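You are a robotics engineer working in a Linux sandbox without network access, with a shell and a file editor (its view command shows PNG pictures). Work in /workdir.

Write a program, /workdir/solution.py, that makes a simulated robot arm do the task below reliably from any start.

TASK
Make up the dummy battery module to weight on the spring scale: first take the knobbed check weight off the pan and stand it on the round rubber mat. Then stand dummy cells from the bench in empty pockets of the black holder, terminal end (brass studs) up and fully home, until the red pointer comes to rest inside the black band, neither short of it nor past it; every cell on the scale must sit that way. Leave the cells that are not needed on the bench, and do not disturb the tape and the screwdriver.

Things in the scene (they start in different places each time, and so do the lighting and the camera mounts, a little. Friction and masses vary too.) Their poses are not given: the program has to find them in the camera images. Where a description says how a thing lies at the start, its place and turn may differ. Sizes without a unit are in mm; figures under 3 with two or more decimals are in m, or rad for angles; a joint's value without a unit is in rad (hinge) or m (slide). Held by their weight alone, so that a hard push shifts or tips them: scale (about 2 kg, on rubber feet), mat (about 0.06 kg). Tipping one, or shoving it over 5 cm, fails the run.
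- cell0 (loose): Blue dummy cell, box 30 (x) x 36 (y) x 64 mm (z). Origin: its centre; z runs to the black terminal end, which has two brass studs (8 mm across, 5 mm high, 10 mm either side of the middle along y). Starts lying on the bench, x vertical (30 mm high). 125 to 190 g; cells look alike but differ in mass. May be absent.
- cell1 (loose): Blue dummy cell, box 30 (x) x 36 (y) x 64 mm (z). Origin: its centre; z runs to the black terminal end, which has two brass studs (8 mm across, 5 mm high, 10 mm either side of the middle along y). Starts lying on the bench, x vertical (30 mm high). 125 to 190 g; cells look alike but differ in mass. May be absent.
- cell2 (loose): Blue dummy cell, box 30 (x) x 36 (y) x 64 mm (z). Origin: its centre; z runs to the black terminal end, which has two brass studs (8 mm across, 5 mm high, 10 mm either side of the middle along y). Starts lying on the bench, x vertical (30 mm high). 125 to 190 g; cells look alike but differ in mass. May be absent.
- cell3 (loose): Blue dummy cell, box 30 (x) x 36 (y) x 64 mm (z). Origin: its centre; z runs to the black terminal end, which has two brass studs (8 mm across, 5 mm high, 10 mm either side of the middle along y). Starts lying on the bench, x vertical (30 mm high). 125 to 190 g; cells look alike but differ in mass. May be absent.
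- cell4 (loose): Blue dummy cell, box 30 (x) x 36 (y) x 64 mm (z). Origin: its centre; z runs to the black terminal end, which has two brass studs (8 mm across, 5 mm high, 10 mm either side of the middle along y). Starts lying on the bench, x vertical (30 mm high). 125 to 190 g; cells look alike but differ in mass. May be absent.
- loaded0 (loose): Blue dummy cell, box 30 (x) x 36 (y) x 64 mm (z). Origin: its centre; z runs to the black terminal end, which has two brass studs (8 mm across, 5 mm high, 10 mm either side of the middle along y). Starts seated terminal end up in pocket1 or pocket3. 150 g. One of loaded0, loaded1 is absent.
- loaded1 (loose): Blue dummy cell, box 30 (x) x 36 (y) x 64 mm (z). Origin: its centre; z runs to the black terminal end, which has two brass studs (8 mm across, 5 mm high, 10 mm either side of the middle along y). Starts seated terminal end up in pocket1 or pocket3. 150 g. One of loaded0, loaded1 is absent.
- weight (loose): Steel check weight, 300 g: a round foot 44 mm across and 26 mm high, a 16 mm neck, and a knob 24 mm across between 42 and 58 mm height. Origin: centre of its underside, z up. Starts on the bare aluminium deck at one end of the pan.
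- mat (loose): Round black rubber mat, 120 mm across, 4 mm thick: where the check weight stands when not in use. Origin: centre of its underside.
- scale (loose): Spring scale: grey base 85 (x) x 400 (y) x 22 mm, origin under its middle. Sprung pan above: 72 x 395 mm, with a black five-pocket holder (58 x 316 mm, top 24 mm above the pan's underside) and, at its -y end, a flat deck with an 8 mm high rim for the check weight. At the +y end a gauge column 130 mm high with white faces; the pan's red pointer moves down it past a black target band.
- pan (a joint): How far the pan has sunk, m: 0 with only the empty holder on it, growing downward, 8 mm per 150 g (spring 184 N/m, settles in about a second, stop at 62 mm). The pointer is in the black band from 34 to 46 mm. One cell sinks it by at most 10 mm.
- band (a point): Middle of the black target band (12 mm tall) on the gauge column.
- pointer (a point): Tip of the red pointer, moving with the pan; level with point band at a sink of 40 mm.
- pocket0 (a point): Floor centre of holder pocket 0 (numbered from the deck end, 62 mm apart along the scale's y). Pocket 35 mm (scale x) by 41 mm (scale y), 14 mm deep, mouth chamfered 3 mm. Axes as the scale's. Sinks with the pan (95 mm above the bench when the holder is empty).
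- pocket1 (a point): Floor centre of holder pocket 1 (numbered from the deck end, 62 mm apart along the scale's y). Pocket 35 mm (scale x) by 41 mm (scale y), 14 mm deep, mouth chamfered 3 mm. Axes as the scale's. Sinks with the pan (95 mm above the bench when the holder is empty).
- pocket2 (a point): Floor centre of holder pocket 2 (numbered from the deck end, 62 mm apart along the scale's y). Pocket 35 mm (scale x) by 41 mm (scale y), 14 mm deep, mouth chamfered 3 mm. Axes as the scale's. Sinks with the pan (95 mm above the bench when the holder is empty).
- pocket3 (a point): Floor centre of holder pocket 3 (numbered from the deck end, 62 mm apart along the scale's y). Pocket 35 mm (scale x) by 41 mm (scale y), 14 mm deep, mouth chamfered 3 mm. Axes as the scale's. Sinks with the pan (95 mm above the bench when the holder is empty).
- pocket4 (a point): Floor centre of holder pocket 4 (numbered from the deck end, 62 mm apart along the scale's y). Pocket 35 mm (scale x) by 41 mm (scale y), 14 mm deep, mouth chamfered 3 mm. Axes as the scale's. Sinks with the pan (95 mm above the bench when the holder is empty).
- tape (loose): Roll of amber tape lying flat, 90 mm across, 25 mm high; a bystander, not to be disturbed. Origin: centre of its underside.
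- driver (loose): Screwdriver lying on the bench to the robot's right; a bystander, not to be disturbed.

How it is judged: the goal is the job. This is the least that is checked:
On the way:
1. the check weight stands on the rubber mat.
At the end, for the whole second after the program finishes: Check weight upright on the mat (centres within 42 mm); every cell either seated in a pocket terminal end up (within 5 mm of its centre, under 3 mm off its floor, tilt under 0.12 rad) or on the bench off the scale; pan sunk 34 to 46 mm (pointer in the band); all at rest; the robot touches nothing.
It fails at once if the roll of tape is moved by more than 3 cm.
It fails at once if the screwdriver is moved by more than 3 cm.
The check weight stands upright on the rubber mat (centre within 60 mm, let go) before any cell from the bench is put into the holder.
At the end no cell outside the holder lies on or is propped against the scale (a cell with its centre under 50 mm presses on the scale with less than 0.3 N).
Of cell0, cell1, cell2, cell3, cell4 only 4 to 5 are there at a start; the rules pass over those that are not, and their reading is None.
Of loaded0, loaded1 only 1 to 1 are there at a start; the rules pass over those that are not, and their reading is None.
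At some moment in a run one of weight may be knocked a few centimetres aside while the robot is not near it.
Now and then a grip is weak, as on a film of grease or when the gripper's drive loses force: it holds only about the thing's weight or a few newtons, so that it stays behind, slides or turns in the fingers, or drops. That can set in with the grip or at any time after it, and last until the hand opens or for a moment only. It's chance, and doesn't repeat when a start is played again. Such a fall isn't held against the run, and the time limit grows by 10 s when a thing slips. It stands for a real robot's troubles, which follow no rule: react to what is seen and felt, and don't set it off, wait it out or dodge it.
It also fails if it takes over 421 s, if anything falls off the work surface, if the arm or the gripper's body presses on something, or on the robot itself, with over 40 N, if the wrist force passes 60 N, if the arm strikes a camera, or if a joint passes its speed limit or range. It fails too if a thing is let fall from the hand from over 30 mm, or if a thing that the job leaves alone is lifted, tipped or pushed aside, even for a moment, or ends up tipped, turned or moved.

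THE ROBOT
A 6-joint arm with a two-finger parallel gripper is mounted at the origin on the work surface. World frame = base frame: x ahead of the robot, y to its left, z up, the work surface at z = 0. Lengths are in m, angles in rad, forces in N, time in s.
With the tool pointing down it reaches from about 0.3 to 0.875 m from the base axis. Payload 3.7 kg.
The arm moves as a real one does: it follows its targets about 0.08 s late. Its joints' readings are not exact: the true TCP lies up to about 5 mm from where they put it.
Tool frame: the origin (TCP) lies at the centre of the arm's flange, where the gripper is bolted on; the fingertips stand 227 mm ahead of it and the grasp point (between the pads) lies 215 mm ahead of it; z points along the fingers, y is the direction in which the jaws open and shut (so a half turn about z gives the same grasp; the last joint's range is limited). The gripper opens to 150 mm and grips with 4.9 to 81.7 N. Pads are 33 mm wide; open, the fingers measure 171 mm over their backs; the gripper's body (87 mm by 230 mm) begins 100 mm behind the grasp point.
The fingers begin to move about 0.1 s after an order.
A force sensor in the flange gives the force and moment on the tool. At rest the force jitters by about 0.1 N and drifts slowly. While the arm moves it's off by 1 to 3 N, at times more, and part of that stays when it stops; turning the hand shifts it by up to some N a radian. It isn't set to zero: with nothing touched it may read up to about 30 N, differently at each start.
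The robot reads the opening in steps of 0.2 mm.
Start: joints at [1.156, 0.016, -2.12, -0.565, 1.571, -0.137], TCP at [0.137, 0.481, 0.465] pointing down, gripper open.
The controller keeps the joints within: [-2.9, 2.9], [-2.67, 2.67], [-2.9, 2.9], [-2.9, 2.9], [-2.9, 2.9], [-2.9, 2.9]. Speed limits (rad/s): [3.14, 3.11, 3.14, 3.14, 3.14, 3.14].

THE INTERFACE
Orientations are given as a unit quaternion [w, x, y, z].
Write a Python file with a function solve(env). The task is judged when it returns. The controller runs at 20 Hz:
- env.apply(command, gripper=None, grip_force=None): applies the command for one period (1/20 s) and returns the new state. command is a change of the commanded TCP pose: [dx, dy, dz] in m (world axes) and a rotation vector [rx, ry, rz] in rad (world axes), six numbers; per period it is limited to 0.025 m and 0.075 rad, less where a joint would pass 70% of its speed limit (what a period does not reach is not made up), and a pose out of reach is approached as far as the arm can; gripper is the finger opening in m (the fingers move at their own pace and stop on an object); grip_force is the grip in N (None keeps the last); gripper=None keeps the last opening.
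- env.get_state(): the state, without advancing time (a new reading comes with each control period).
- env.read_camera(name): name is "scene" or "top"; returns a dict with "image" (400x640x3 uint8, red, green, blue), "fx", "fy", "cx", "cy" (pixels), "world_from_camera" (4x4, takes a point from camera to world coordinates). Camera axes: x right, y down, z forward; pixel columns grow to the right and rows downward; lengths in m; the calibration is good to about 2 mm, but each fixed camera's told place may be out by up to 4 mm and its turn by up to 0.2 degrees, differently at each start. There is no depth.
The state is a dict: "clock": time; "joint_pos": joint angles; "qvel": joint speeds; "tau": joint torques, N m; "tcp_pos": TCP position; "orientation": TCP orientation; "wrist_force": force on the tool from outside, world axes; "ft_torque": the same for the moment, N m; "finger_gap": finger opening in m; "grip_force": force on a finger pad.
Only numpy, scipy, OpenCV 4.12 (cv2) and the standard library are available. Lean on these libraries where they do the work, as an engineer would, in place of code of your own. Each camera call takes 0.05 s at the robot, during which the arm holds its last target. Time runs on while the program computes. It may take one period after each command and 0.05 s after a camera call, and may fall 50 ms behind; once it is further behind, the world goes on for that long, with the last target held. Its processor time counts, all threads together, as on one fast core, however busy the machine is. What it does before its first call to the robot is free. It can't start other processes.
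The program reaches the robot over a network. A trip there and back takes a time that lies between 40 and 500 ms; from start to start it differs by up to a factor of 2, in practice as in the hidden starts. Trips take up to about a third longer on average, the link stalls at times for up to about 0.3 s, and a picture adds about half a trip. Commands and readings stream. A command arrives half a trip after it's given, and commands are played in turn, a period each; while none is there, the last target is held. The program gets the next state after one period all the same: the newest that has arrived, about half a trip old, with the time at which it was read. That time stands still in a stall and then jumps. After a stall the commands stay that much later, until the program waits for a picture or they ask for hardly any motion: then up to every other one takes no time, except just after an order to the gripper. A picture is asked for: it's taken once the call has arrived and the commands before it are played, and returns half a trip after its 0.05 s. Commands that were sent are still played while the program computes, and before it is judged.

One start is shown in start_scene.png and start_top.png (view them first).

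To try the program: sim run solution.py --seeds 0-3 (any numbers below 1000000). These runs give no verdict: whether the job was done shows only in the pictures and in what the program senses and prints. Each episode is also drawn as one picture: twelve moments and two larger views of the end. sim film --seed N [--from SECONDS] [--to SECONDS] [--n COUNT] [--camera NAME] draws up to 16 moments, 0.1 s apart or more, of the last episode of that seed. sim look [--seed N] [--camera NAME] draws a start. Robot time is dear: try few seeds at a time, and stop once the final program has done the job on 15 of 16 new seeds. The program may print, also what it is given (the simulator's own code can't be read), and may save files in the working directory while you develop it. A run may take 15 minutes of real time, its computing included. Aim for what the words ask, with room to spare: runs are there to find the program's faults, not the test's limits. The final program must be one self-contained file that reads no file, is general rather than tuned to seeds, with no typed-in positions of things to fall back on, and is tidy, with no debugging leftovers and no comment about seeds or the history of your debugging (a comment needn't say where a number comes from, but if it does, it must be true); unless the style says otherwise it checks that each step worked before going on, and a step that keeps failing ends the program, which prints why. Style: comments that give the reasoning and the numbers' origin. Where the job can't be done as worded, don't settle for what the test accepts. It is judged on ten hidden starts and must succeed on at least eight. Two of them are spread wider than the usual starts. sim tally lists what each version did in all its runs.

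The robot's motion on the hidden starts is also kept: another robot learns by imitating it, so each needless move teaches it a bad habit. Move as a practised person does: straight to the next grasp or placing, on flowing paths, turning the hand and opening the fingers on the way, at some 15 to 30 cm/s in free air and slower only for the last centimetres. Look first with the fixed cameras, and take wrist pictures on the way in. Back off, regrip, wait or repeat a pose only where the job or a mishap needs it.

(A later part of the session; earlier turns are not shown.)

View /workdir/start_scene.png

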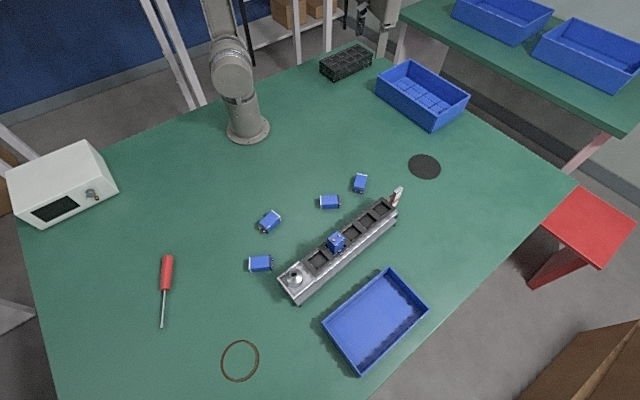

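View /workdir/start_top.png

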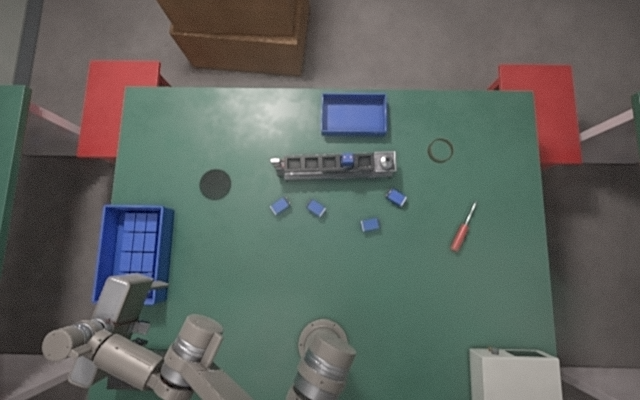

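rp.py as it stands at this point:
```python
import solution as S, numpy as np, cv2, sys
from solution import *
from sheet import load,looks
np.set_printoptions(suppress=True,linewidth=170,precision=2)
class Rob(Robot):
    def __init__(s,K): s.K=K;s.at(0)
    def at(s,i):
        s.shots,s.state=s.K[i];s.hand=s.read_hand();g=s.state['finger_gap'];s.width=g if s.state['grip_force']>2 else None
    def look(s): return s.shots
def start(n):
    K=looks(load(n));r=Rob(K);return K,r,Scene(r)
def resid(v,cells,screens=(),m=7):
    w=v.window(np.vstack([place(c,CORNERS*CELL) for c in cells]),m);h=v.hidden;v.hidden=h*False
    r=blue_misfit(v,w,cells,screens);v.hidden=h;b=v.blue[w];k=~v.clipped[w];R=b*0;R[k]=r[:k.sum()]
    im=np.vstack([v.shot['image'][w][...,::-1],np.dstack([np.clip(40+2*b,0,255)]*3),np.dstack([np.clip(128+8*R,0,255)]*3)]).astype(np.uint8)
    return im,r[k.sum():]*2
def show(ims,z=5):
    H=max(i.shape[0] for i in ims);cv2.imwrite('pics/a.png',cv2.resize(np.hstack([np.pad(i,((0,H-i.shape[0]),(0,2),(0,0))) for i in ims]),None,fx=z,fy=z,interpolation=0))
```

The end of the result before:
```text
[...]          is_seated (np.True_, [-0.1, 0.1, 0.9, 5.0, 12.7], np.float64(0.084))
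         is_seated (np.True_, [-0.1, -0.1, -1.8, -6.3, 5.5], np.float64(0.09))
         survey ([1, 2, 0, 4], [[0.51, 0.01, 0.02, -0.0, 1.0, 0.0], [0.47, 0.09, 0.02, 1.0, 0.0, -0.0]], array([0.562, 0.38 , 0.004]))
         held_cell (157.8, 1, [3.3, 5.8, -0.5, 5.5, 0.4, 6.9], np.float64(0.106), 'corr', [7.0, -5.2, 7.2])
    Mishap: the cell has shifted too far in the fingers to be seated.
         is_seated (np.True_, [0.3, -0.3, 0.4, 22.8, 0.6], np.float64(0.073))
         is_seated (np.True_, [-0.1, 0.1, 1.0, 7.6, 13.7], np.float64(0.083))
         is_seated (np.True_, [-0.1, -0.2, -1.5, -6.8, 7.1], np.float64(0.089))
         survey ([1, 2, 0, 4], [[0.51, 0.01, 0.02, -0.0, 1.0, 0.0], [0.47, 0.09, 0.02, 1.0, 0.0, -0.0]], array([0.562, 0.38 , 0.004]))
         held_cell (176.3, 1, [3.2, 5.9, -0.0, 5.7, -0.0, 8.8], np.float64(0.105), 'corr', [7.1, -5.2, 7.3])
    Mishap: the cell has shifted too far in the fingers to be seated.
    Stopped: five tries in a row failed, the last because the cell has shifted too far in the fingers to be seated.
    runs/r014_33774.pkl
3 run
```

```bash
cd /workdir; cat > t18.py <<'E'
from rp import *
import glob,pickle,ov
for n in range(len(glob.glob('runs/*'))):
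    A=[e[3] for e in load(n) if e[0]=='apply'];Q=np.array([s['joint_pos'] for s in A]);k=(-Q[:,3]+(Q[:,4]-1.57)).argmax()
    print(n,Q.min(0),Q.max(0),Q[k])
l,p=pickle.load(open('data/ex.pkl','rb'));out=[]
for i,k in((0,1),(1,1),(2,1),(1,2),(2,2),(5,1)):
    s=p[i][0];(sh,el,fo,wr),side,h=arm_points(s['joint_pos']);w=wr+SIDE_OFFSET*side;c=p[i][k]
    u=ov.proj(c,(fo+w)/2).astype(int)-60;u=u.clip(0);im=cv2.resize(c['image'][u[1]:u[1]+120,u[0]:u[0]+120,::-1],None,fx=6,fy=6,interpolation=cv2.INTER_CUBIC)
    for a,b,col in((el,fo,(0,0,255)),(fo,fo+SIDE_OFFSET*side,(0,255,0)),(fo+SIDE_OFFSET*side,w,(0,255,255)),(w,w-.07*h[:3,2],(255,0,255))):
        q=((ov.proj(c,[a,b])-u+.5)*6).astype(int);cv2.line(im,tuple(q[0].tolist()),tuple(q[1].tolist()),col,2)
    out.append(im)
cv2.imwrite('pics/a.png',np.vstack([np.hstack(out[:3]),np.hstack(out[3:])]))
E
python3 t18.py
```

View /workdir/pics/a.png

```text
0 [-0.43 -0.23 -2.6  -2.64  0.79 -1.74] [ 1.16  1.09 -1.59 -0.52  2.27  1.  ] [-0.3   0.87 -2.56 -2.64  1.69 -0.12]
1 [-0.73 -0.25 -2.61 -2.78  0.85 -1.06] [ 1.16  1.15 -1.3   0.15  1.94  0.47] [-0.56  0.97 -2.58 -2.78  1.9  -0.3 ]
2 [-0.66 -0.22 -2.68 -2.68  1.22 -0.56] [ 1.16  1.09 -1.29  0.27  2.06  0.22] [-0.47  0.8  -2.68 -2.61  1.98 -0.45]
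3 [-0.95 -0.19 -2.59 -2.66  0.82 -1.86] [ 1.16  1.13 -1.52  0.14  2.11  0.64] [-0.43  0.78 -2.56 -2.49  1.89 -0.34]
4 [-0.94 -0.21 -2.58 -2.72  0.92 -1.32] [ 1.16  1.21 -1.77 -0.03  2.24  1.44] [-0.35  1.01 -2.46 -2.67  1.74 -0.17]
5 [-1.3  -0.34 -2.68 -2.77  0.83 -2.  ] [ 1.16  1.13 -1.74 -0.52  2.27  1.43] [-0.29  1.   -2.51 -2.64  1.72 -0.18]
6 [-0.44 -0.23 -2.42 -0.99  1.57 -0.34] [ 1.16  0.71 -1.72 -0.56  1.57 -0.04] [ 0.59  0.71 -1.84 -0.99  1.57 -0.1 ]
7 [-1.3  -0.2  -2.62 -2.62  1.57 -0.42] [ 1.16  0.94 -1.75 -0.19  2.14  0.96] [-0.52  0.94 -2.52 -2.62  2.06 -0.34]
8 [-1.3  -0.22 -2.65 -2.56  0.81 -1.26] [ 1.16  0.9  -1.22  0.35  2.58  2.37] [-0.9   0.9  -2.44 -2.1   2.58 -0.93]
9 [-1.3  -0.23 -2.64 -2.77  1.21 -2.21] [ 1.16  1.35 -1.41  0.13  2.25  2.36] [-0.53  1.35 -2.46 -2.77  2.19  2.36]
10 [-1.3  -0.18 -2.64 -2.68  0.69 -1.41] [ 1.16  1.18 -1.37  0.19  2.14  0.83] [-0.3   1.13 -2.31 -2.68  1.85 -0.25]
11 [-1.3  -0.23 -2.64 -2.68  0.81 -1.38] [ 1.16  1.09 -1.29  0.36  2.14  0.61] [-0.49  1.06 -2.34 -2.68  1.87 -0.26]
12 [-0.43 -0.23 -2.53 -2.54  1.21 -0.38] [ 1.16  1.05 -1.41  0.13  2.11  0.65] [ 0.09  0.92 -2.41 -2.54  1.49  0.08]
13 [-1.3  -0.22 -2.69 -2.72  0.81 -1.26] [ 1.16  1.13 -1.56  0.1   2.23  1.57] [-0.38  1.05 -2.45 -2.69  1.78 -0.22]
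14 [-1.3  -0.28 -2.69 -2.77  0.79 -1.71] [ 1.16  1.17 -1.62 -0.05  2.14  0.96] [-0.52  1.02 -2.42 -2.67  2.03 -0.39]
```

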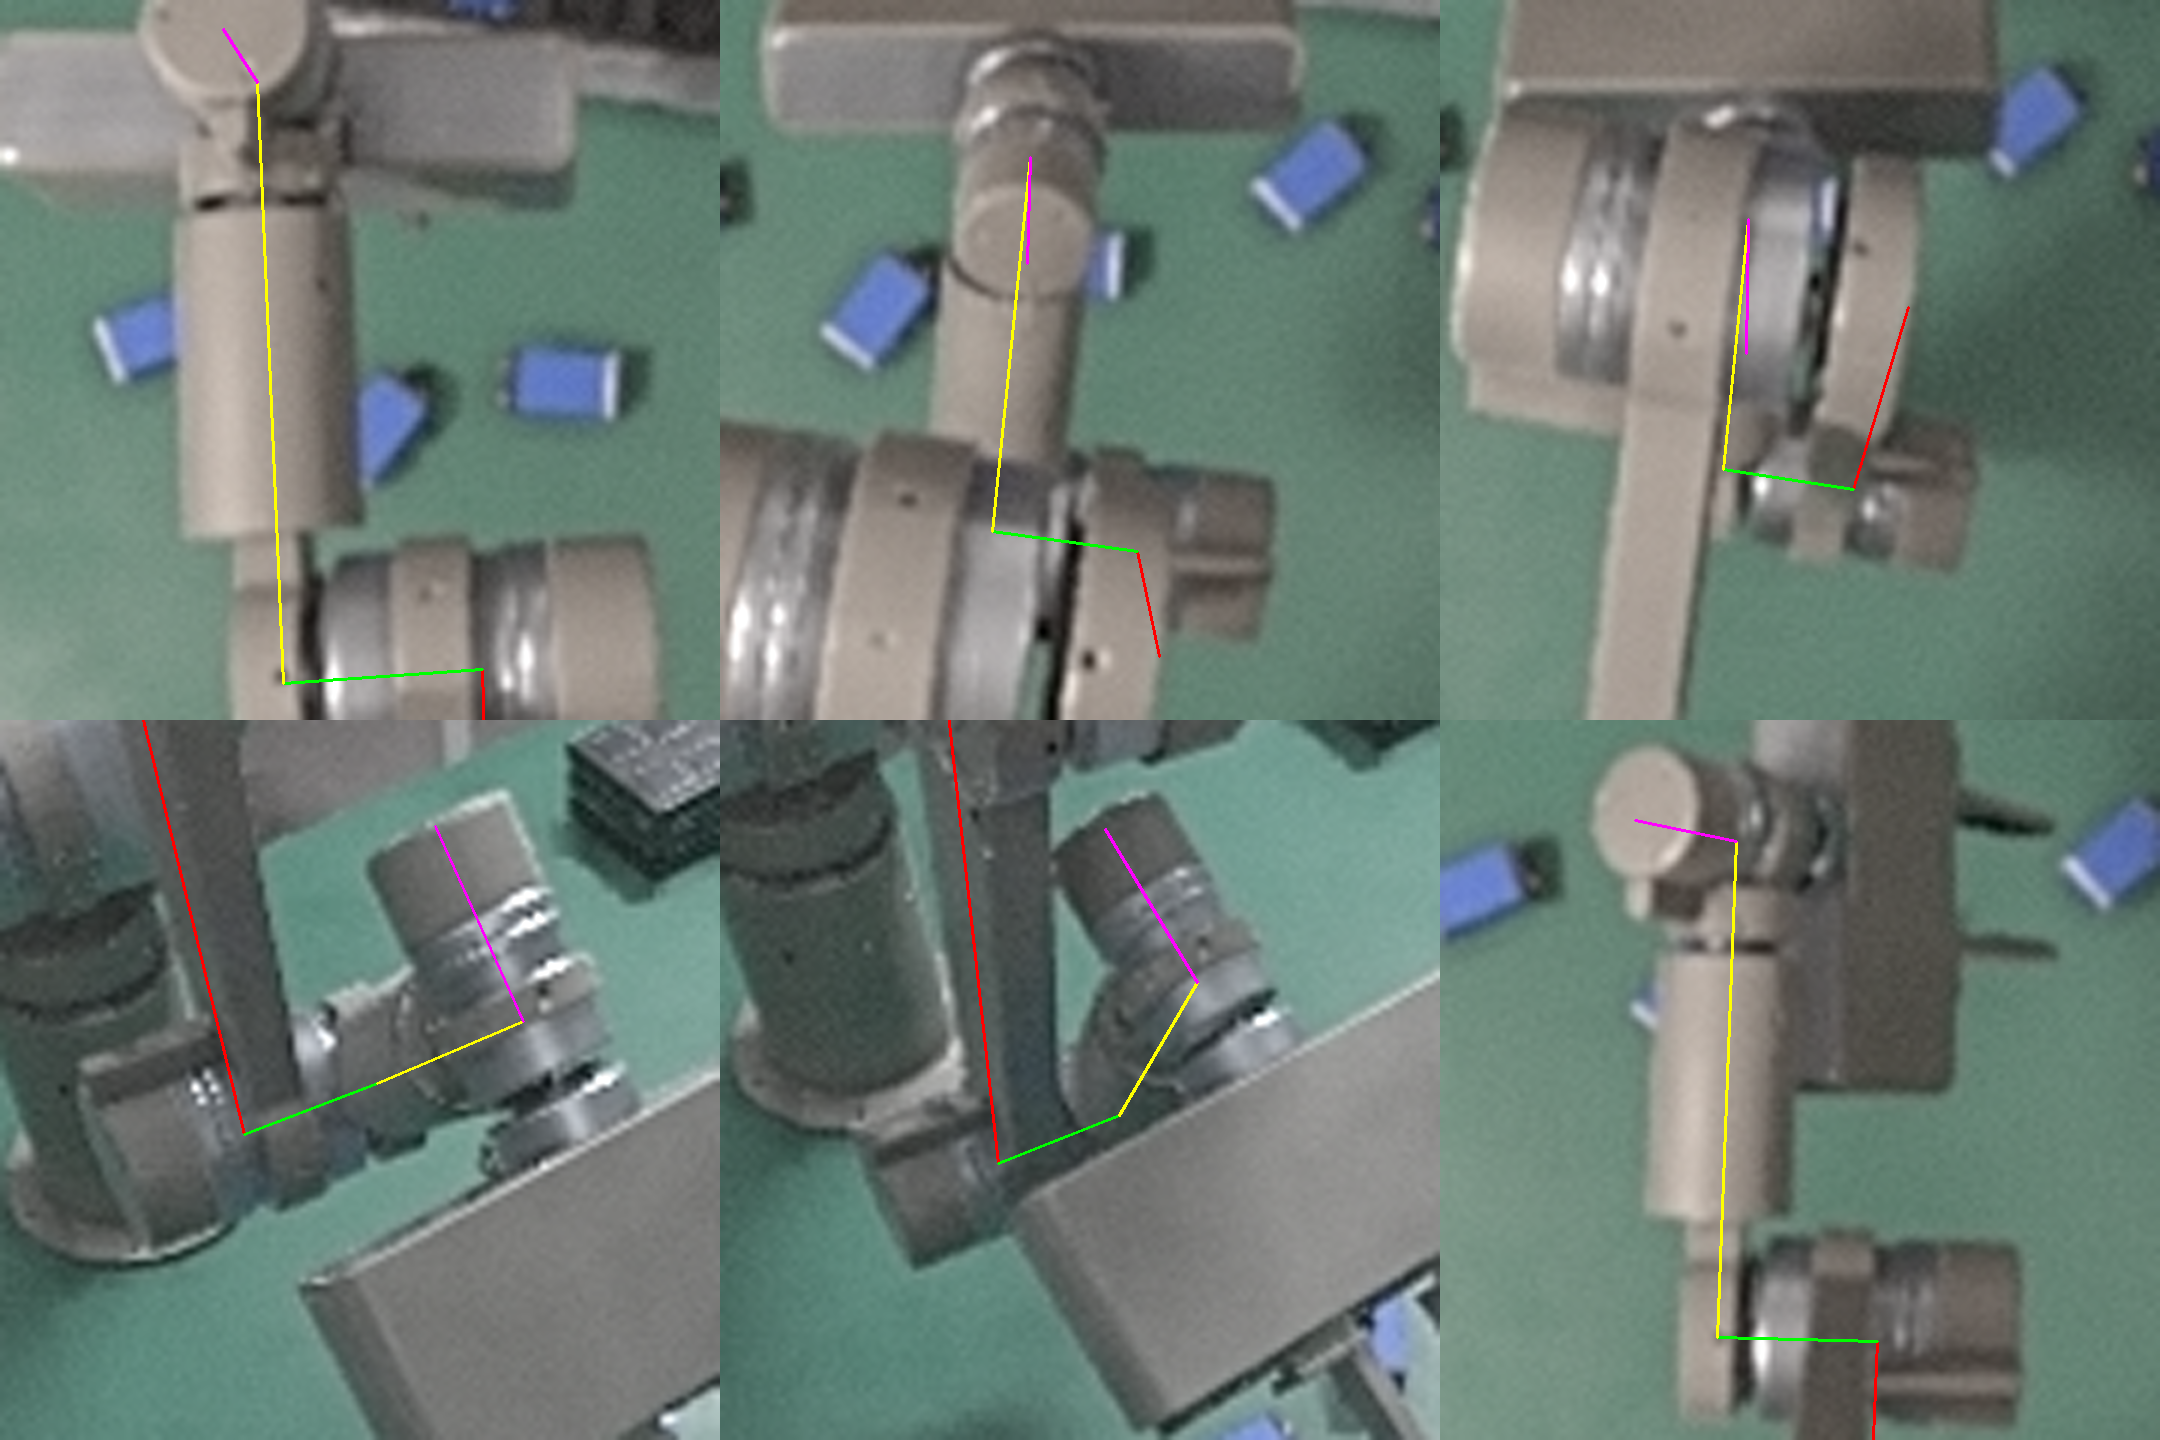

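```bash
cd /workdir && wc -l solution.py && sed -n 1,620p solution.py
```

```bash
cd /workdir && sed -n 620,1130p solution.py
```

```bash
cd /workdir && sed -n 1130,1700p solution.py
```

```text
1609 solution.py
"""Make up the dummy battery module to weight on the spring scale.

Seeing.  The fixed cameras resolve only about 3 mm a pixel and their brightness
is spoilt by glare, but their colour is smooth and nearly free of noise.  Poses
are found by drawing a model and moving it until it matches both pictures.

Turning a cell upright.  A cell must turn a quarter turn about the jaws' axis,
so it is taken with the hand leaning about 45 degrees towards its terminal end
and stood in with the hand leaning by the rest, away from the robot's base.

Aiming.  Arm and cameras may each be 5 mm out, and a pocket leaves 2.5 mm a
side.  So the held cell is measured just above its pocket, by the same cameras
that measured the pocket, and only the difference is driven.

Reading the scale.  The pointer is a smear of two or three pixels, but it is
fixed to the pan, so the pan's sink is measured on the cells that stand in it.

Lengths are in m and angles in rad.  Poses are 4x4 matrices in the base frame.
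"""
import itertools

import cv2
import numpy as np
from scipy import ndimage
from scipy.optimize import least_squares
from scipy.spatial.transform import Rotation

cv2.setNumThreads(1)  # Processor time counts for all threads together.

# ---- The things.  Sizes are the task's unless marked as measured in pictures.
CELL = np.array([0.015, 0.018, 0.032])    # half sizes
WHITE_RING, BLACK_RING = 0.0063, 0.0035   # at a cell's foot and terminal end; measured
PITCH, POCKET_DEPTH, POCKET_FLOOR = 0.062, 0.014, 0.095
PAN_UNDERSIDE = POCKET_FLOOR + POCKET_DEPTH - 0.024
DECK_Y, DECK_Z = -0.198, PAN_UNDERSIDE + 0.005  # from the middle pocket; measured
MAT_RADIUS, MAT_TOP = 0.060, 0.004
KNOB_WIDTH, FOOT_WIDTH = 0.024, 0.044
SINK_PER_KG = 9.81 / 184
START_SINK = (0.300 + 0.150) * SINK_PER_KG      # check weight and the seated cell
CELL_SINK = (0.125 + 0.190) / 2 * SINK_PER_KG   # an average cell
ON_BENCH = 0.045  # a cell's centre is lower than this on the bench, and higher on the pan
BAND = (0.034, 0.046)
# The heaviest cell sinks the pan 10.1 mm, so one more still fits from 35.9 mm
# down.  Stopping at 35.4 mm leaves room for a misreading either way, and more
# on the short side, since an overshoot needs a very heavy cell as well.
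ENOUGH = 0.0354

# ---- The robot.  Link lengths were fitted to its joint and TCP readings.
SHOULDER_Z, SIDE_OFFSET = 0.27463, 0.06821
UPPER_ARM, FOREARM, WRIST_LINK, FLANGE = 0.41561, 0.32682, 0.2126, 0.04986
GRASP_POINT, FINGERTIP = 0.215, 0.012     # ahead of the TCP; beyond the grasp point
PAD_HALF, FINGER_THICK = 0.0165, 0.0105
# Inside the controller's limits; joints 3 and 4 also stop short of folding the
# arm on itself, and joint 5 keeps away from the wrist's singular poses.
JOINT_LOW = np.array([-2.8, -2.5, -2.70, -2.82, 0.35, -2.82])
JOINT_HIGH = np.array([2.8, 2.5, -0.25, 2.74, 2.79, 2.82])
PERIOD = 0.05
# N.  Ample for loads of 3 N at most, yet a load set down too hard slides in the
# fingers before the wrist feels its limit of 60 N.
GRIP_FORCE = 22.0
FAST, NEAR, SLOW = 0.28, 0.16, 0.05       # m/s: free air, beside things, last 15 mm

UP = np.array([0.0, 0.0, 1.0])
CORNERS = np.array(list(itertools.product((-1.0, 1.0), repeat=3)))


class Mishap(Exception):
    """A step did not work; look again and retry."""


class GiveUp(Exception):
    """The job cannot be carried on."""


# =============================== Geometry ===============================

def turn(axis, angle):
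    return Rotation.from_rotvec(np.multiply.outer(angle, np.eye(3)["xyz".index(axis)])).as_matrix()


def pose(position=(0.0, 0.0, 0.0), rotation=np.eye(3)):
    position, rotation = np.asarray(position), np.asarray(rotation)
    result = np.zeros(np.broadcast_shapes(position.shape[:-1], rotation.shape[:-2]) + (4, 4))
    result[..., :3, :3], result[..., :3, 3], result[..., 3, 3] = rotation, position, 1.0
    return result


def flat_pose(x, y, yaw):
    return pose((x, y, 0.0), turn("z", yaw))


def shifted(frame, offset):
    return pose(frame[:3, 3] + offset, frame[:3, :3])


def place(frame, points):
    """Points given in a frame (or in each of a stack of frames), in the base frame."""
    points = np.asarray(points, float)
    if frame.ndim == 2:
        return points @ frame[:3, :3].T + frame[:3, 3]
    return points @ frame[:, :3, :3].transpose(0, 2, 1) + frame[:, None, :3, 3]


def local(frame, points):
    return (points - frame[:3, 3]) @ frame[:3, :3]


def box(low, high):
    return np.where(CORNERS < 0, low, high)


def ring(radius, z, count=8):
    angle = np.arange(count) * 2 * np.pi / count
    return np.c_[radius * np.cos(angle), radius * np.sin(angle), np.full(count, z)]


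def drum(radius, bottom, top):
    return np.vstack([ring(radius, bottom), ring(radius, top)])


def grid(*axes):
    return np.array(list(itertools.product(*axes)), float)


ON_BROAD_FACE = pose((0, 0, CELL[0]), turn("y", np.pi / 2))
ON_NARROW_FACE = pose((0, 0, CELL[1]), turn("y", np.pi / 2) @ turn("z", np.pi / 2))
STANDING = pose((0, 0, CELL[2]))
END_FOR_END = pose(rotation=turn("y", np.pi))
HALF_TURN = pose(rotation=turn("z", np.pi))
WITH_STUDS = box(-CELL, CELL + (0, 0, 0.005))
WEIGHT_PARTS = [drum(0.022, 0, 0.026), drum(0.008, 0.026, 0.042), drum(0.012, 0.042, 0.058)]


def scale_parts(sink):
    """Base, pan, deck and holder, in a frame on the bench below the middle pocket.

    Where the base and the pan end along y was measured in the pictures.
    """
    pan = PAN_UNDERSIDE - sink
    return [box((-0.0425, -0.234, 0), (0.0425, 0.166, 0.022)),
            box((-0.036, -0.236, pan), (0.036, 0.159, pan + 0.005)),
            box((-0.036, -0.236, pan), (0.036, -0.161, pan + 0.013)),
            box((-0.029, -0.158, pan), (0.029, 0.158, pan + 0.024))]


COLUMN = box((-0.020, 0.166, 0), (0.020, 0.205, 0.135))  # measured, with a few mm to spare


def hand_parts(gap):
    """Two fingers and the body, in the hand's frame, whose origin is the grasp point."""
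    inner, outer = gap / 2, gap / 2 + FINGER_THICK
    return [box((-PAD_HALF, inner, -0.1), (PAD_HALF, outer, FINGERTIP)),
            box((-PAD_HALF, -outer, -0.1), (PAD_HALF, -inner, FINGERTIP)),
            box((-0.045, -0.115, -GRASP_POINT), (0.032, 0.115, -0.1))]


# =============================== Pictures ===============================

COLOUR_BLUR = 1.95  # pixels; the value at which drawn cells match pictured ones best


class View:
    """One picture, with its camera's place put right by `correction`."""

    def __init__(self, shot, correction=np.eye(4)):
        self.shot = shot
        self.frame = correction @ shot["world_from_camera"]
        self.eye = self.frame[:3, 3]
        self.focal = np.array([shot["fx"], shot["fy"]])
        self.centre = np.array([shot["cx"], shot["cy"]])
        rgb = shot["image"].astype(np.float32)
        self.size = np.array(rgb.shape[1::-1])
        self.bright = rgb @ np.float32([0.299, 0.587, 0.114])
        # `green` is zero for greys and for the cells' blue, so it shows bare
        # bench; `blue` is zero for greys and for the bench, lit or in shadow.
        self.green = rgb @ np.float32([-0.75, 1.0, -0.25])
        sparse = (slice(None, None, 4),) * 2
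        r, g, b = np.median(rgb[sparse][self.green[sparse] > 15], axis=0)
        share = (g - b) / (g - r)
        self.blue = rgb @ np.float32([-share, share - 1, 1])
        self.clipped = rgb[..., 2] > 250         # highlights, whose colour is lost
        self.bins = np.zeros_like(self.blue)     # the blue of the bins and trays
        self.hidden = np.zeros(self.blue.shape, bool)  # behind the arm
        self.pan = []                            # solids that hide cells on the bench
        self.first = None                        # this camera's shading at the start

    def project(self, points):
        seen = local(self.frame, np.asarray(points, float))
        return seen[..., :2] / seen[..., 2:] * self.focal + self.centre

    def on_level(self, pixels, z):
        """Where the rays through these pixels meet the level z."""
        flat = (np.asarray(pixels, float) - self.centre) / self.focal
        ray = np.concatenate([flat, np.ones_like(flat[..., :1])], -1) @ self.frame[:3, :3].T
        return self.eye + ray * (z - self.eye[2]) / ray[..., 2:]

    def sample(self, image, points):
        pixels = self.project(points)
        return ndimage.map_coordinates(image, [pixels[..., 1], pixels[..., 0]], np.float32,
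                                       order=1, mode="nearest")

    def window(self, points, margin):
        pixels = self.project(points)
        low = np.clip(pixels.min(0) - margin, 0, self.size - 2).astype(int)
        high = np.clip(pixels.max(0) + margin + 1, low + 2, self.size).astype(int)
        return slice(low[1], high[1]), slice(low[0], high[0])

    def outline(self, solids, grow=0):
        """Mask of the pixels that these convex solids cover."""
        mask = np.zeros(self.blue.shape, np.uint8)
        for solid in solids:
            cv2.fillConvexPoly(mask, cv2.convexHull(self.project(solid).round().astype(np.int32)), 1)
        return grown(mask, grow)

    def shows(self, points):
        """Whether the arm leaves (nearly all of) these points in view."""
        return self.sample(np.float32(self.hidden), points).mean() < 0.15

    def coverage(self, shapes, window, count):
        """Paint convex (points, label) shapes in turn over a ground of label 0, and give
        each label's share of each pixel, blurred as the camera blurs colour.

        Edges are shaded by distance, on a grid of half pixels, so that the shares
        change smoothly with the pose; OpenCV's polygon fill jumps by whole pixels.
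        """
        rows, cols = window
        size = np.array([cols.stop - cols.start, rows.stop - rows.start])
        canvas = np.zeros((2 * size[1], 2 * size[0], count), np.float32)
        canvas[..., 0] = 1
        pixels = self.project(np.vstack([points for points, _ in shapes]))
        pixels = np.float32(2 * (pixels - (cols.start, rows.start)) + 0.5)
        at = 0
        for points, label in shapes:
            hull = cv2.convexHull(pixels[at:at + len(points)])[:, 0]
            at += len(points)
            x, y, width, height = cv2.boundingRect(hull)
            x0, y0 = max(x, 0), max(y, 0)
            x1, y1 = min(x + width + 1, 2 * size[0]), min(y + height + 1, 2 * size[1])
            if x0 >= x1 or y0 >= y1 or len(hull) < 3:
                continue
            edge = np.concatenate([hull[1:], hull[:1]]) - hull
            edge /= np.hypot(edge[:, :1], edge[:, 1:]) + 1e-9
            outside = ((edge[:, 1:] * (np.arange(x0, x1, dtype=np.float32) - hull[:, :1]))[:, None]
                       + (0.5 - edge[:, :1] * (np.arange(y0, y1, dtype=np.float32) - hull[:, 1:]))[..., None])
            left = np.minimum(np.maximum(outside, 0).sum(0), 1)
            canvas[y0:y1, x0:x1] *= left[..., None]
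            if label is not None:
                canvas[y0:y1, x0:x1, label] += 1 - left
        shares = cv2.resize(canvas, size.tolist(), interpolation=cv2.INTER_AREA)
        return cv2.GaussianBlur(shares, (13, 13), COLOUR_BLUR).reshape(size[1], size[0], count)


def disc(radius):
    return cv2.getStructuringElement(cv2.MORPH_ELLIPSE, (2 * radius + 1,) * 2)


def grown(mask, radius):
    return cv2.dilate(mask.astype(np.uint8), disc(radius)) > 0


def blobs(mask, least=1):
    """The (column, row) pixels of each connected patch of a mask."""
    labels, _ = ndimage.label(mask)
    found = ndimage.value_indices(labels, ignore_value=0).values()
    return [np.c_[cols, rows] for rows, cols in found if len(rows) >= least]


def refine(misfit, steps, rounds=7):
    """Least squares from zero; `steps` are changes that each move the drawing about equally."""
    steps = np.asarray(steps, float)
    # The unknowns are counted in steps from 100, so that the relative step with
    # which the slopes are taken comes to a fifth of one.
    best = least_squares(lambda z: misfit((z - 100) * steps), np.full(len(steps), 100.0),
                         diff_step=0.002, max_nfev=rounds, ftol=0.004)
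    return (best.x - 100) * steps, best.fun


# ---- Cells.  A pocket hides little but the white ring, so seated ones are drawn whole too.

STUDS = [drum(0.0042, CELL[2], CELL[2] + 0.005) + (0, y, 0) for y in (-0.01, 0.01)]
FACES = {(axis, side): CORNERS[CORNERS[:, axis] == side] * CELL
         for axis in range(3) for side in (-1, 1)}
PULL = 0.25  # the weight of a face's expected shade, in pixels' worth of evidence


def faces_seen(cell, eye):
    eye = local(cell, eye)
    return [(axis, int(np.sign(eye[axis]))) for axis in range(3) if abs(eye[axis]) > CELL[axis]]


def draw_cell(cell, eye, first):
    """A cell's shapes, labelled from `first`, and how blue its faces and studs should be.

    In the pictures faces turned up read about 78, upright ones 45 and brass -55.
    """
    shapes, expected = [], [45.0, 45.0, 45.0, -55.0]
    seen = faces_seen(cell, eye)
    for axis, side in seen:
        face = FACES[axis, side].copy()
        if axis < 2:
            shapes.append((face.copy(), None))
            face[:, 2] = face[:, 2].clip(WHITE_RING - CELL[2], CELL[2] - BLACK_RING)
        shapes.append((face, first + axis))
        expected[axis] += 33 * max(side * cell[2, axis], 0)
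    studs = [(stud, first + 3) for stud in STUDS]
    shapes = shapes + studs if (2, 1) in seen else studs + shapes
    return [(place(cell, points), label) for points, label in shapes], expected


def blue_misfit(view, window, cells, screens=()):
    """Picture less drawing in the blue channel, with each face's shade fitted.

    `screens` are (solid, point) pairs: things that hide cells further off than the point.
    """
    layers, expected = [], [78.0]
    for cell in cells:
        shapes, shades = draw_cell(cell, view.eye, len(expected))
        layers.append((cell[:3, 3], shapes))
        expected += shades
    layers += [(point, [(solid, None)]) for solid, point in screens]
    layers.sort(key=lambda layer: -np.linalg.norm(layer[0] - view.eye))
    below = [shape for point, shapes in layers if point[2] < ON_BENCH for shape in shapes]
    above = [shape for point, shapes in layers if point[2] >= ON_BENCH for shape in shapes]
    pan = [(solid, None) for solid in view.pan] if below else []
    shares = view.coverage(below + pan + above, window, len(expected))
    shares[..., 0] *= view.bins[window] / expected[0]
    visible = ~(view.hidden[window] | view.clipped[window])
    # The last two terms take up the tint that the light gives to bench and greys.
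    basis = np.c_[shares[visible], view.green[window][visible] / 26, np.ones(visible.sum())]
    seen = view.blue[window][visible]
    # Shades are pulled lightly towards the expected ones, or a sliver of a
    # face could take on any shade and soak up an error of position.
    shades = np.linalg.solve(basis.T @ basis + PULL * np.eye(basis.shape[1]),
                             basis.T @ seen + PULL * np.r_[expected, 0, 0])
    return np.r_[seen - basis @ shades, np.sqrt(PULL) * (shades[:-2] - expected)]


def fit_cells(views, model, steps, others=(), spread=np.inf, rounds=7):
    """Fit model(x) -> (cells, screens) to the views, among `others` that stay put.

    `spread` is how far each parameter is expected to be from zero.  Returns x
    and the misfit as a share of the blue that was there to be explained.
    """
    corners = np.vstack([place(cell, CORNERS * CELL) for cell in model(np.zeros(len(steps)))[0]])
    jobs = []
    for view in views:
        rows, cols = window = view.window(corners, 5)
        near = [other for other in others
                for u, v in [view.project(other[:3, 3])]
                if cols.start - 15 < u < cols.stop + 15 and rows.start - 15 < v < rows.stop + 15]
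        jobs.append((view, window, near))

    def misfit(x):
        cells, screens = model(x)
        parts = [blue_misfit(view, window, cells + near, screens) for view, window, near in jobs]
        # 12 is the noise of one independent reading: some 2 levels a pixel,
        # shared by the 40 pixels or so that the blur ties together.
        return np.concatenate(parts + [12 * x / spread])

    x, rest = refine(misfit, steps, rounds)
    signal = np.concatenate([view.blue[window][~view.hidden[window]] for view, window, _ in jobs])
    return x, np.linalg.norm(rest) / max(np.linalg.norm(signal), 1.0)


GOOD_FIT = 0.14  # cells in the open leave a misfit of 0.04 to 0.10 at their true poses
FAIR_FIT = 0.28  # more is left beside the red pointer, the fingers or a misplaced neighbour


def terminal_evidence(views, cell):
    """How much brighter the ring at the cell's foot is than the one at its terminal end."""
    total = 0.0
    for view in views:
        for axis, side in faces_seen(cell, view.eye):
            if axis < 2:
                points = np.zeros((2, 5, 3))
                points[..., axis] = side * CELL[axis]
                points[..., 1 - axis] = np.linspace(-0.01, 0.01, 5)
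                points[..., 2] = [[0.003 - CELL[2]], [CELL[2] - 0.003]]
                foot, terminal = view.sample(view.bright, place(cell, points)).mean(1)
                sight = local(cell, view.eye)
                total += (foot - terminal) * abs(sight[axis]) / np.linalg.norm(sight)
    return total


def fit_loose_cell(views, guess, others, flat, rounds=7):
    """Refine a cell's pose: on the level if it lies `flat` on the bench, else freely."""
    free = [0, 1, 5] if flat else list(range(6))

    def moved(x):
        change = np.zeros(6)
        change[free] = x
        return pose(guess[:3, 3] + change[:3], Rotation.from_rotvec(change[3:]).as_matrix() @ guess[:3, :3])

    x, misfit = fit_cells(views, lambda x: ([moved(x)], ()),
                          np.repeat([0.001, 0.04], 3)[free], others, rounds=rounds)
    return misfit, moved(x)


def lying_guess(top, patch, z):
    """A cell on its broad face, over the top view's `patch` and along its long axis."""
    along = long_axis(top.on_level(patch, z)[:, :2])
    return pose(top.on_level(patch.mean(0), z), turn("z", np.arctan2(along[1], along[0])) @ ON_BROAD_FACE[:3, :3])


def identify_cell(views, patch, others, untouched):
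    """Misfit and pose of the cell seen at `patch`.  An `untouched` one lies on a broad face."""
    top = views[0]

    def attitudes(z, slopes):
        guess = lying_guess(top, patch, z)
        heading = np.arctan2(guess[1, 2], guess[0, 2])
        return [pose((*guess[:2, 3], z - 0.018), turn("z", heading + angle) @ turn("y", slope)) @ rest
                for rest in (ON_BROAD_FACE, ON_NARROW_FACE, STANDING) for angle in (0, np.pi / 2) for slope in slopes]

    def best_of(guesses, flat):
        trials = sorted((fit_loose_cell(views, guess, others, flat, rounds=3) for guess in guesses),
                        key=lambda trial: trial[0])
        fits = []
        for _, cell in trials[:2]:
            if terminal_evidence(views, cell) < 0:
                cell = cell @ END_FOR_END
            fits.append(fit_loose_cell(views, cell, others, flat))
        return fits

    flat = attitudes(0.018, [0])
    fits = best_of(flat[:1], True)
    # With the narrow face up it looks much the same, so only a close fit settles it.
    if not untouched and fits[0][0] > 0.05:
        fits += best_of(flat[1:], True)
    if not untouched and min(misfit for misfit, _ in fits) > GOOD_FIT:
        # It is propped up on the bench or, if it shows over the pan, may lie on that.
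        # Three more unknowns always fit a little better, hence the handicap.
        levels = [0.028]
        if top.outline(top.pan, 3)[patch[:, 1], patch[:, 0]].mean() > 0.5:
            levels.append(top.pan[-1][:, 2].max() + 0.016)
        for z in levels:
            fits += [(1.3 * misfit, cell) for misfit, cell in best_of(attitudes(z, (-0.5, 0, 0.5)), False)
                     if abs(cell[2, 3] - z) < 0.035]
    return min(fits, key=lambda fit: fit[0])


def find_cells(views, known, area, untouched=False):
    """Poses of all cells besides the `known` ones, within the top view's mask `area`."""
    top = views[0]
    found, area = [], area.copy()
    for _ in range(8):
        spare = ~(top.outline([place(cell, CORNERS * CELL) for cell in known + found], 1) | top.hidden)
        # A cell in the open covers 90 to 230 pixels of the top view, at a level of about 75.
        patches = []
        for patch in blobs((top.blue - top.bins > 38) & spare & area, 35):
            if len(patch) > 270:  # two cells touching
                side = (patch - patch.mean(0)) @ long_axis(patch) > 0
                patches += [patch[side], patch[~side]]
            else:
                patches.append(patch)
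        if not patches:
            break
        # Neighbours blur into each other, so the rest are drawn in, roughly, while one is fitted.
        patch, *rest = patches
        misfit, cell = identify_cell(views, patch, known + found + [lying_guess(top, other, 0.015) for other in rest],
                                     untouched)
        if misfit < 0.4:
            found.append(cell)
        else:
            area[patch[:, 1], patch[:, 0]] = False
    return found


def lies_flat(cell):
    return np.abs(cell[2, :3]).max() > 0.99 and place(cell, CORNERS * CELL)[:, 2].min() < 0.004


def long_axis(points):
    return np.linalg.svd(points - points.mean(0), full_matrices=False)[2][0]


# ---- The scale, the mat and the check weight.

MAP_STEP = 0.005
MAP_X, MAP_Y = np.arange(0.1, 0.95, MAP_STEP), np.arange(-0.75, 0.75, MAP_STEP)


def bench_map(view, image, z):
    """The picture as seen straight down on the level z; rows run along x."""
    x, y = np.meshgrid(MAP_X, MAP_Y, indexing="ij")
    return view.sample(image, np.dstack([x, y, np.full_like(x, z)]))


def best_match(image, core, rim):
    """(score, x, y) of the place where `core` is filled and `rim` is empty; 1 is perfect."""
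    score = cv2.filter2D(image, -1, np.float32(core / core.sum() - rim / rim.sum()))
    row, col = np.unravel_index(np.argmax(score), score.shape)
    return score[row, col], MAP_X[row], MAP_Y[col]


def bare_bench(view):
    """Mask of bare bench, whose green reads about 26 against 0 for the things on it.

    Glare washes the green out, but in bright patches wider than any of the things.
    """
    green = view.green > 11
    bright = view.bright > 1.2 * np.median(view.bright[green])
    return green | (cv2.morphologyEx(bright.astype(np.uint8), cv2.MORPH_OPEN, disc(14)) > 0)


def find_mat(top, grey):
    radius = np.hypot(*np.mgrid[-16:17, -16:17]) * MAP_STEP
    core = radius < MAT_RADIUS
    score, x, y = best_match(bench_map(top, grey, MAT_TOP), core, (radius < MAT_RADIUS + 0.015) & ~core)
    if score < 0.6:
        raise GiveUp("the rubber mat is not to be seen")
    return np.array([x, y, MAT_TOP])


def fit_mat(views, mat):
    """Refine the mat's place: where it is darkest just inside its rim, against just outside."""
    spots = mat + grid(*[np.arange(-0.008, 0.0085, 0.001)] * 2, [0])
    contrast = sum(side * np.log(view.sample(view.bright, spots[:, None] + ring(MAT_RADIUS + side * 0.002, 0, 32)) + 10)
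                   for view in views for side in (1, -1))
    return spots[contrast.sum(1).argmax()]


def find_scale(views, grey):
    """The scale's pose to within a few mm, and which pocket is filled."""
    grey = bench_map(views[0], grey, 0.05)
    x, y = np.mgrid[-48:49, -48:49] * MAP_STEP
    matches = []
    for yaw in np.arange(-np.pi / 2, np.pi / 2, 0.06):
        across = np.abs(x * np.cos(yaw) + y * np.sin(yaw))
        along = np.abs(y * np.cos(yaw) - x * np.sin(yaw))
        core = (across < 0.045) & (along < 0.215)
        rim = (across < 0.070) & (along < 0.235) & ~core
        matches.append(best_match(grey, core, rim) + (yaw,))
    score, x, y, yaw = max(matches)
    if score < 0.5:
        raise GiveUp("the scale is not to be seen")

    def least(channel, frame, points):
        """Glare and mix-ups in depth affect one camera at a time: take the lower reading."""
        return np.min([view.sample(getattr(view, channel), place(frame, points)) for view in views], 0)

    # The aluminium deck is brighter than the black holder at the other end.
    end = grid((-0.02, 0, 0.02), np.linspace(-0.19, -0.15, 5), [DECK_Z - START_SINK])
    middle = max((flat_pose(x, y, yaw + flip) for flip in (0, np.pi)),
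                 key=lambda frame: least("bright", frame, end).mean())
    # The seated cell's top is the one blue spot over the scale.
    spots = grid(np.arange(-0.03, 0.03, 0.002), np.arange(-0.1, 0.15, 0.002),
                 [POCKET_FLOOR - START_SINK + 2 * CELL[2]])
    blue = least("blue", middle, spots)
    if blue.max() < 25:
        raise GiveUp("no cell is to be seen in the holder")
    spot = spots[blue > 0.7 * blue.max()].mean(0)
    pocket = 3 if spot[1] > 0.02 else 1  # the middle pocket is some 20 mm off the outline's middle
    return middle @ pose((spot[0], spot[1] - (pocket - 2) * PITCH, 0)), pocket


def in_pocket(scale, pocket, sink, offset=(0.0, 0.0)):
    return scale @ pose((offset[0], offset[1] + (pocket - 2) * PITCH, POCKET_FLOOR - sink + CELL[2]))


def fit_scale(view, scale, pocket):
    """Refine the scale's pose in one view.  Its long outline gives the heading;
    the seated cell, which starts in the middle of its pocket, gives the place."""
    solids = scale_parts(START_SINK) + [place(in_pocket(np.eye(4), pocket, START_SINK), CORNERS * CELL)]
    for _ in range(2):
        window = view.window(place(scale, np.vstack(solids)), 9)

        def bare(x):
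            frame = scale @ flat_pose(x[0], 0, x[1])
            return view.coverage([(place(frame, solid), None) for solid in solids], window, 1)[..., 0]

        share = bare((0, 0))
        spot = local(scale, view.on_level(np.dstack(np.mgrid[window][::-1]), 0.05))
        edge = (share > 0.02) & (share < 0.995) & (spot[..., 1] < 0.13) & (spot[..., 1] > -0.22)
        # Shadows change the bench's shade, so each side is cut into stretches
        # with shades of their own.
        stretch = (spot[..., 1] // 0.06 * 2 + (spot[..., 0] > 0))[edge]
        stretch = np.unique(stretch, return_inverse=True)[1]

        def centred(values):
            return values - (np.bincount(stretch, values) / np.bincount(stretch))[stretch]

        seen = centred(view.green[window][edge])

        def misfit(x):
            drawn = centred(bare(x)[edge])
            gain = np.bincount(stretch, drawn * seen) / (np.bincount(stretch, drawn ** 2) + 1e-6)
            return seen - drawn * gain[stretch]

        x, _ = refine(misfit, (0.001, 0.006))
        scale = scale @ flat_pose(x[0], 0, x[1])
        offset, _ = fit_cells([view], lambda x: ([in_pocket(scale, pocket, START_SINK, x)], ()),
                              (0.001, 0.001))
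        scale = scale @ flat_pose(*offset, 0)
    return scale


def shading(view):
    """Brightness on a log scale, so that an edge counts the same in light and in shadow."""
    return np.log(cv2.GaussianBlur(view.bright, (0, 0), 0.6) + 30)


def weight_edges(view, image, spots):
    """How strongly the rims of a check weight standing at each spot show in `image`, up to 1.

    It is polished steel of no fixed shade, so edges count if they run along its
    rims, whichever side is brighter, and no one edge can count for much.
    """
    middle = spots.mean(0)
    base = ring(0.022, 0, 12)
    rims = np.vstack([ring(0.022, 0.026, 32), base[base @ (view.eye - middle) > 0], ring(0.011, 0.056)])
    tangent = view.project(middle + rims + np.cross(UP, rims) * 0.01) - view.project(middle + rims)
    tangent /= np.linalg.norm(tangent, axis=1, keepdims=True)
    du, dv = (view.sample(cv2.Sobel(image, cv2.CV_32F, *order, scale=1 / 8), spots[:, None] + rims)
              for order in ((1, 0), (0, 1)))
    across = np.abs(du * tangent[:, 1] - dv * tangent[:, 0])
    along = np.abs(du * tangent[:, 0] + dv * tangent[:, 1])
    return np.tanh((across - along) / 0.15).mean(1)
```

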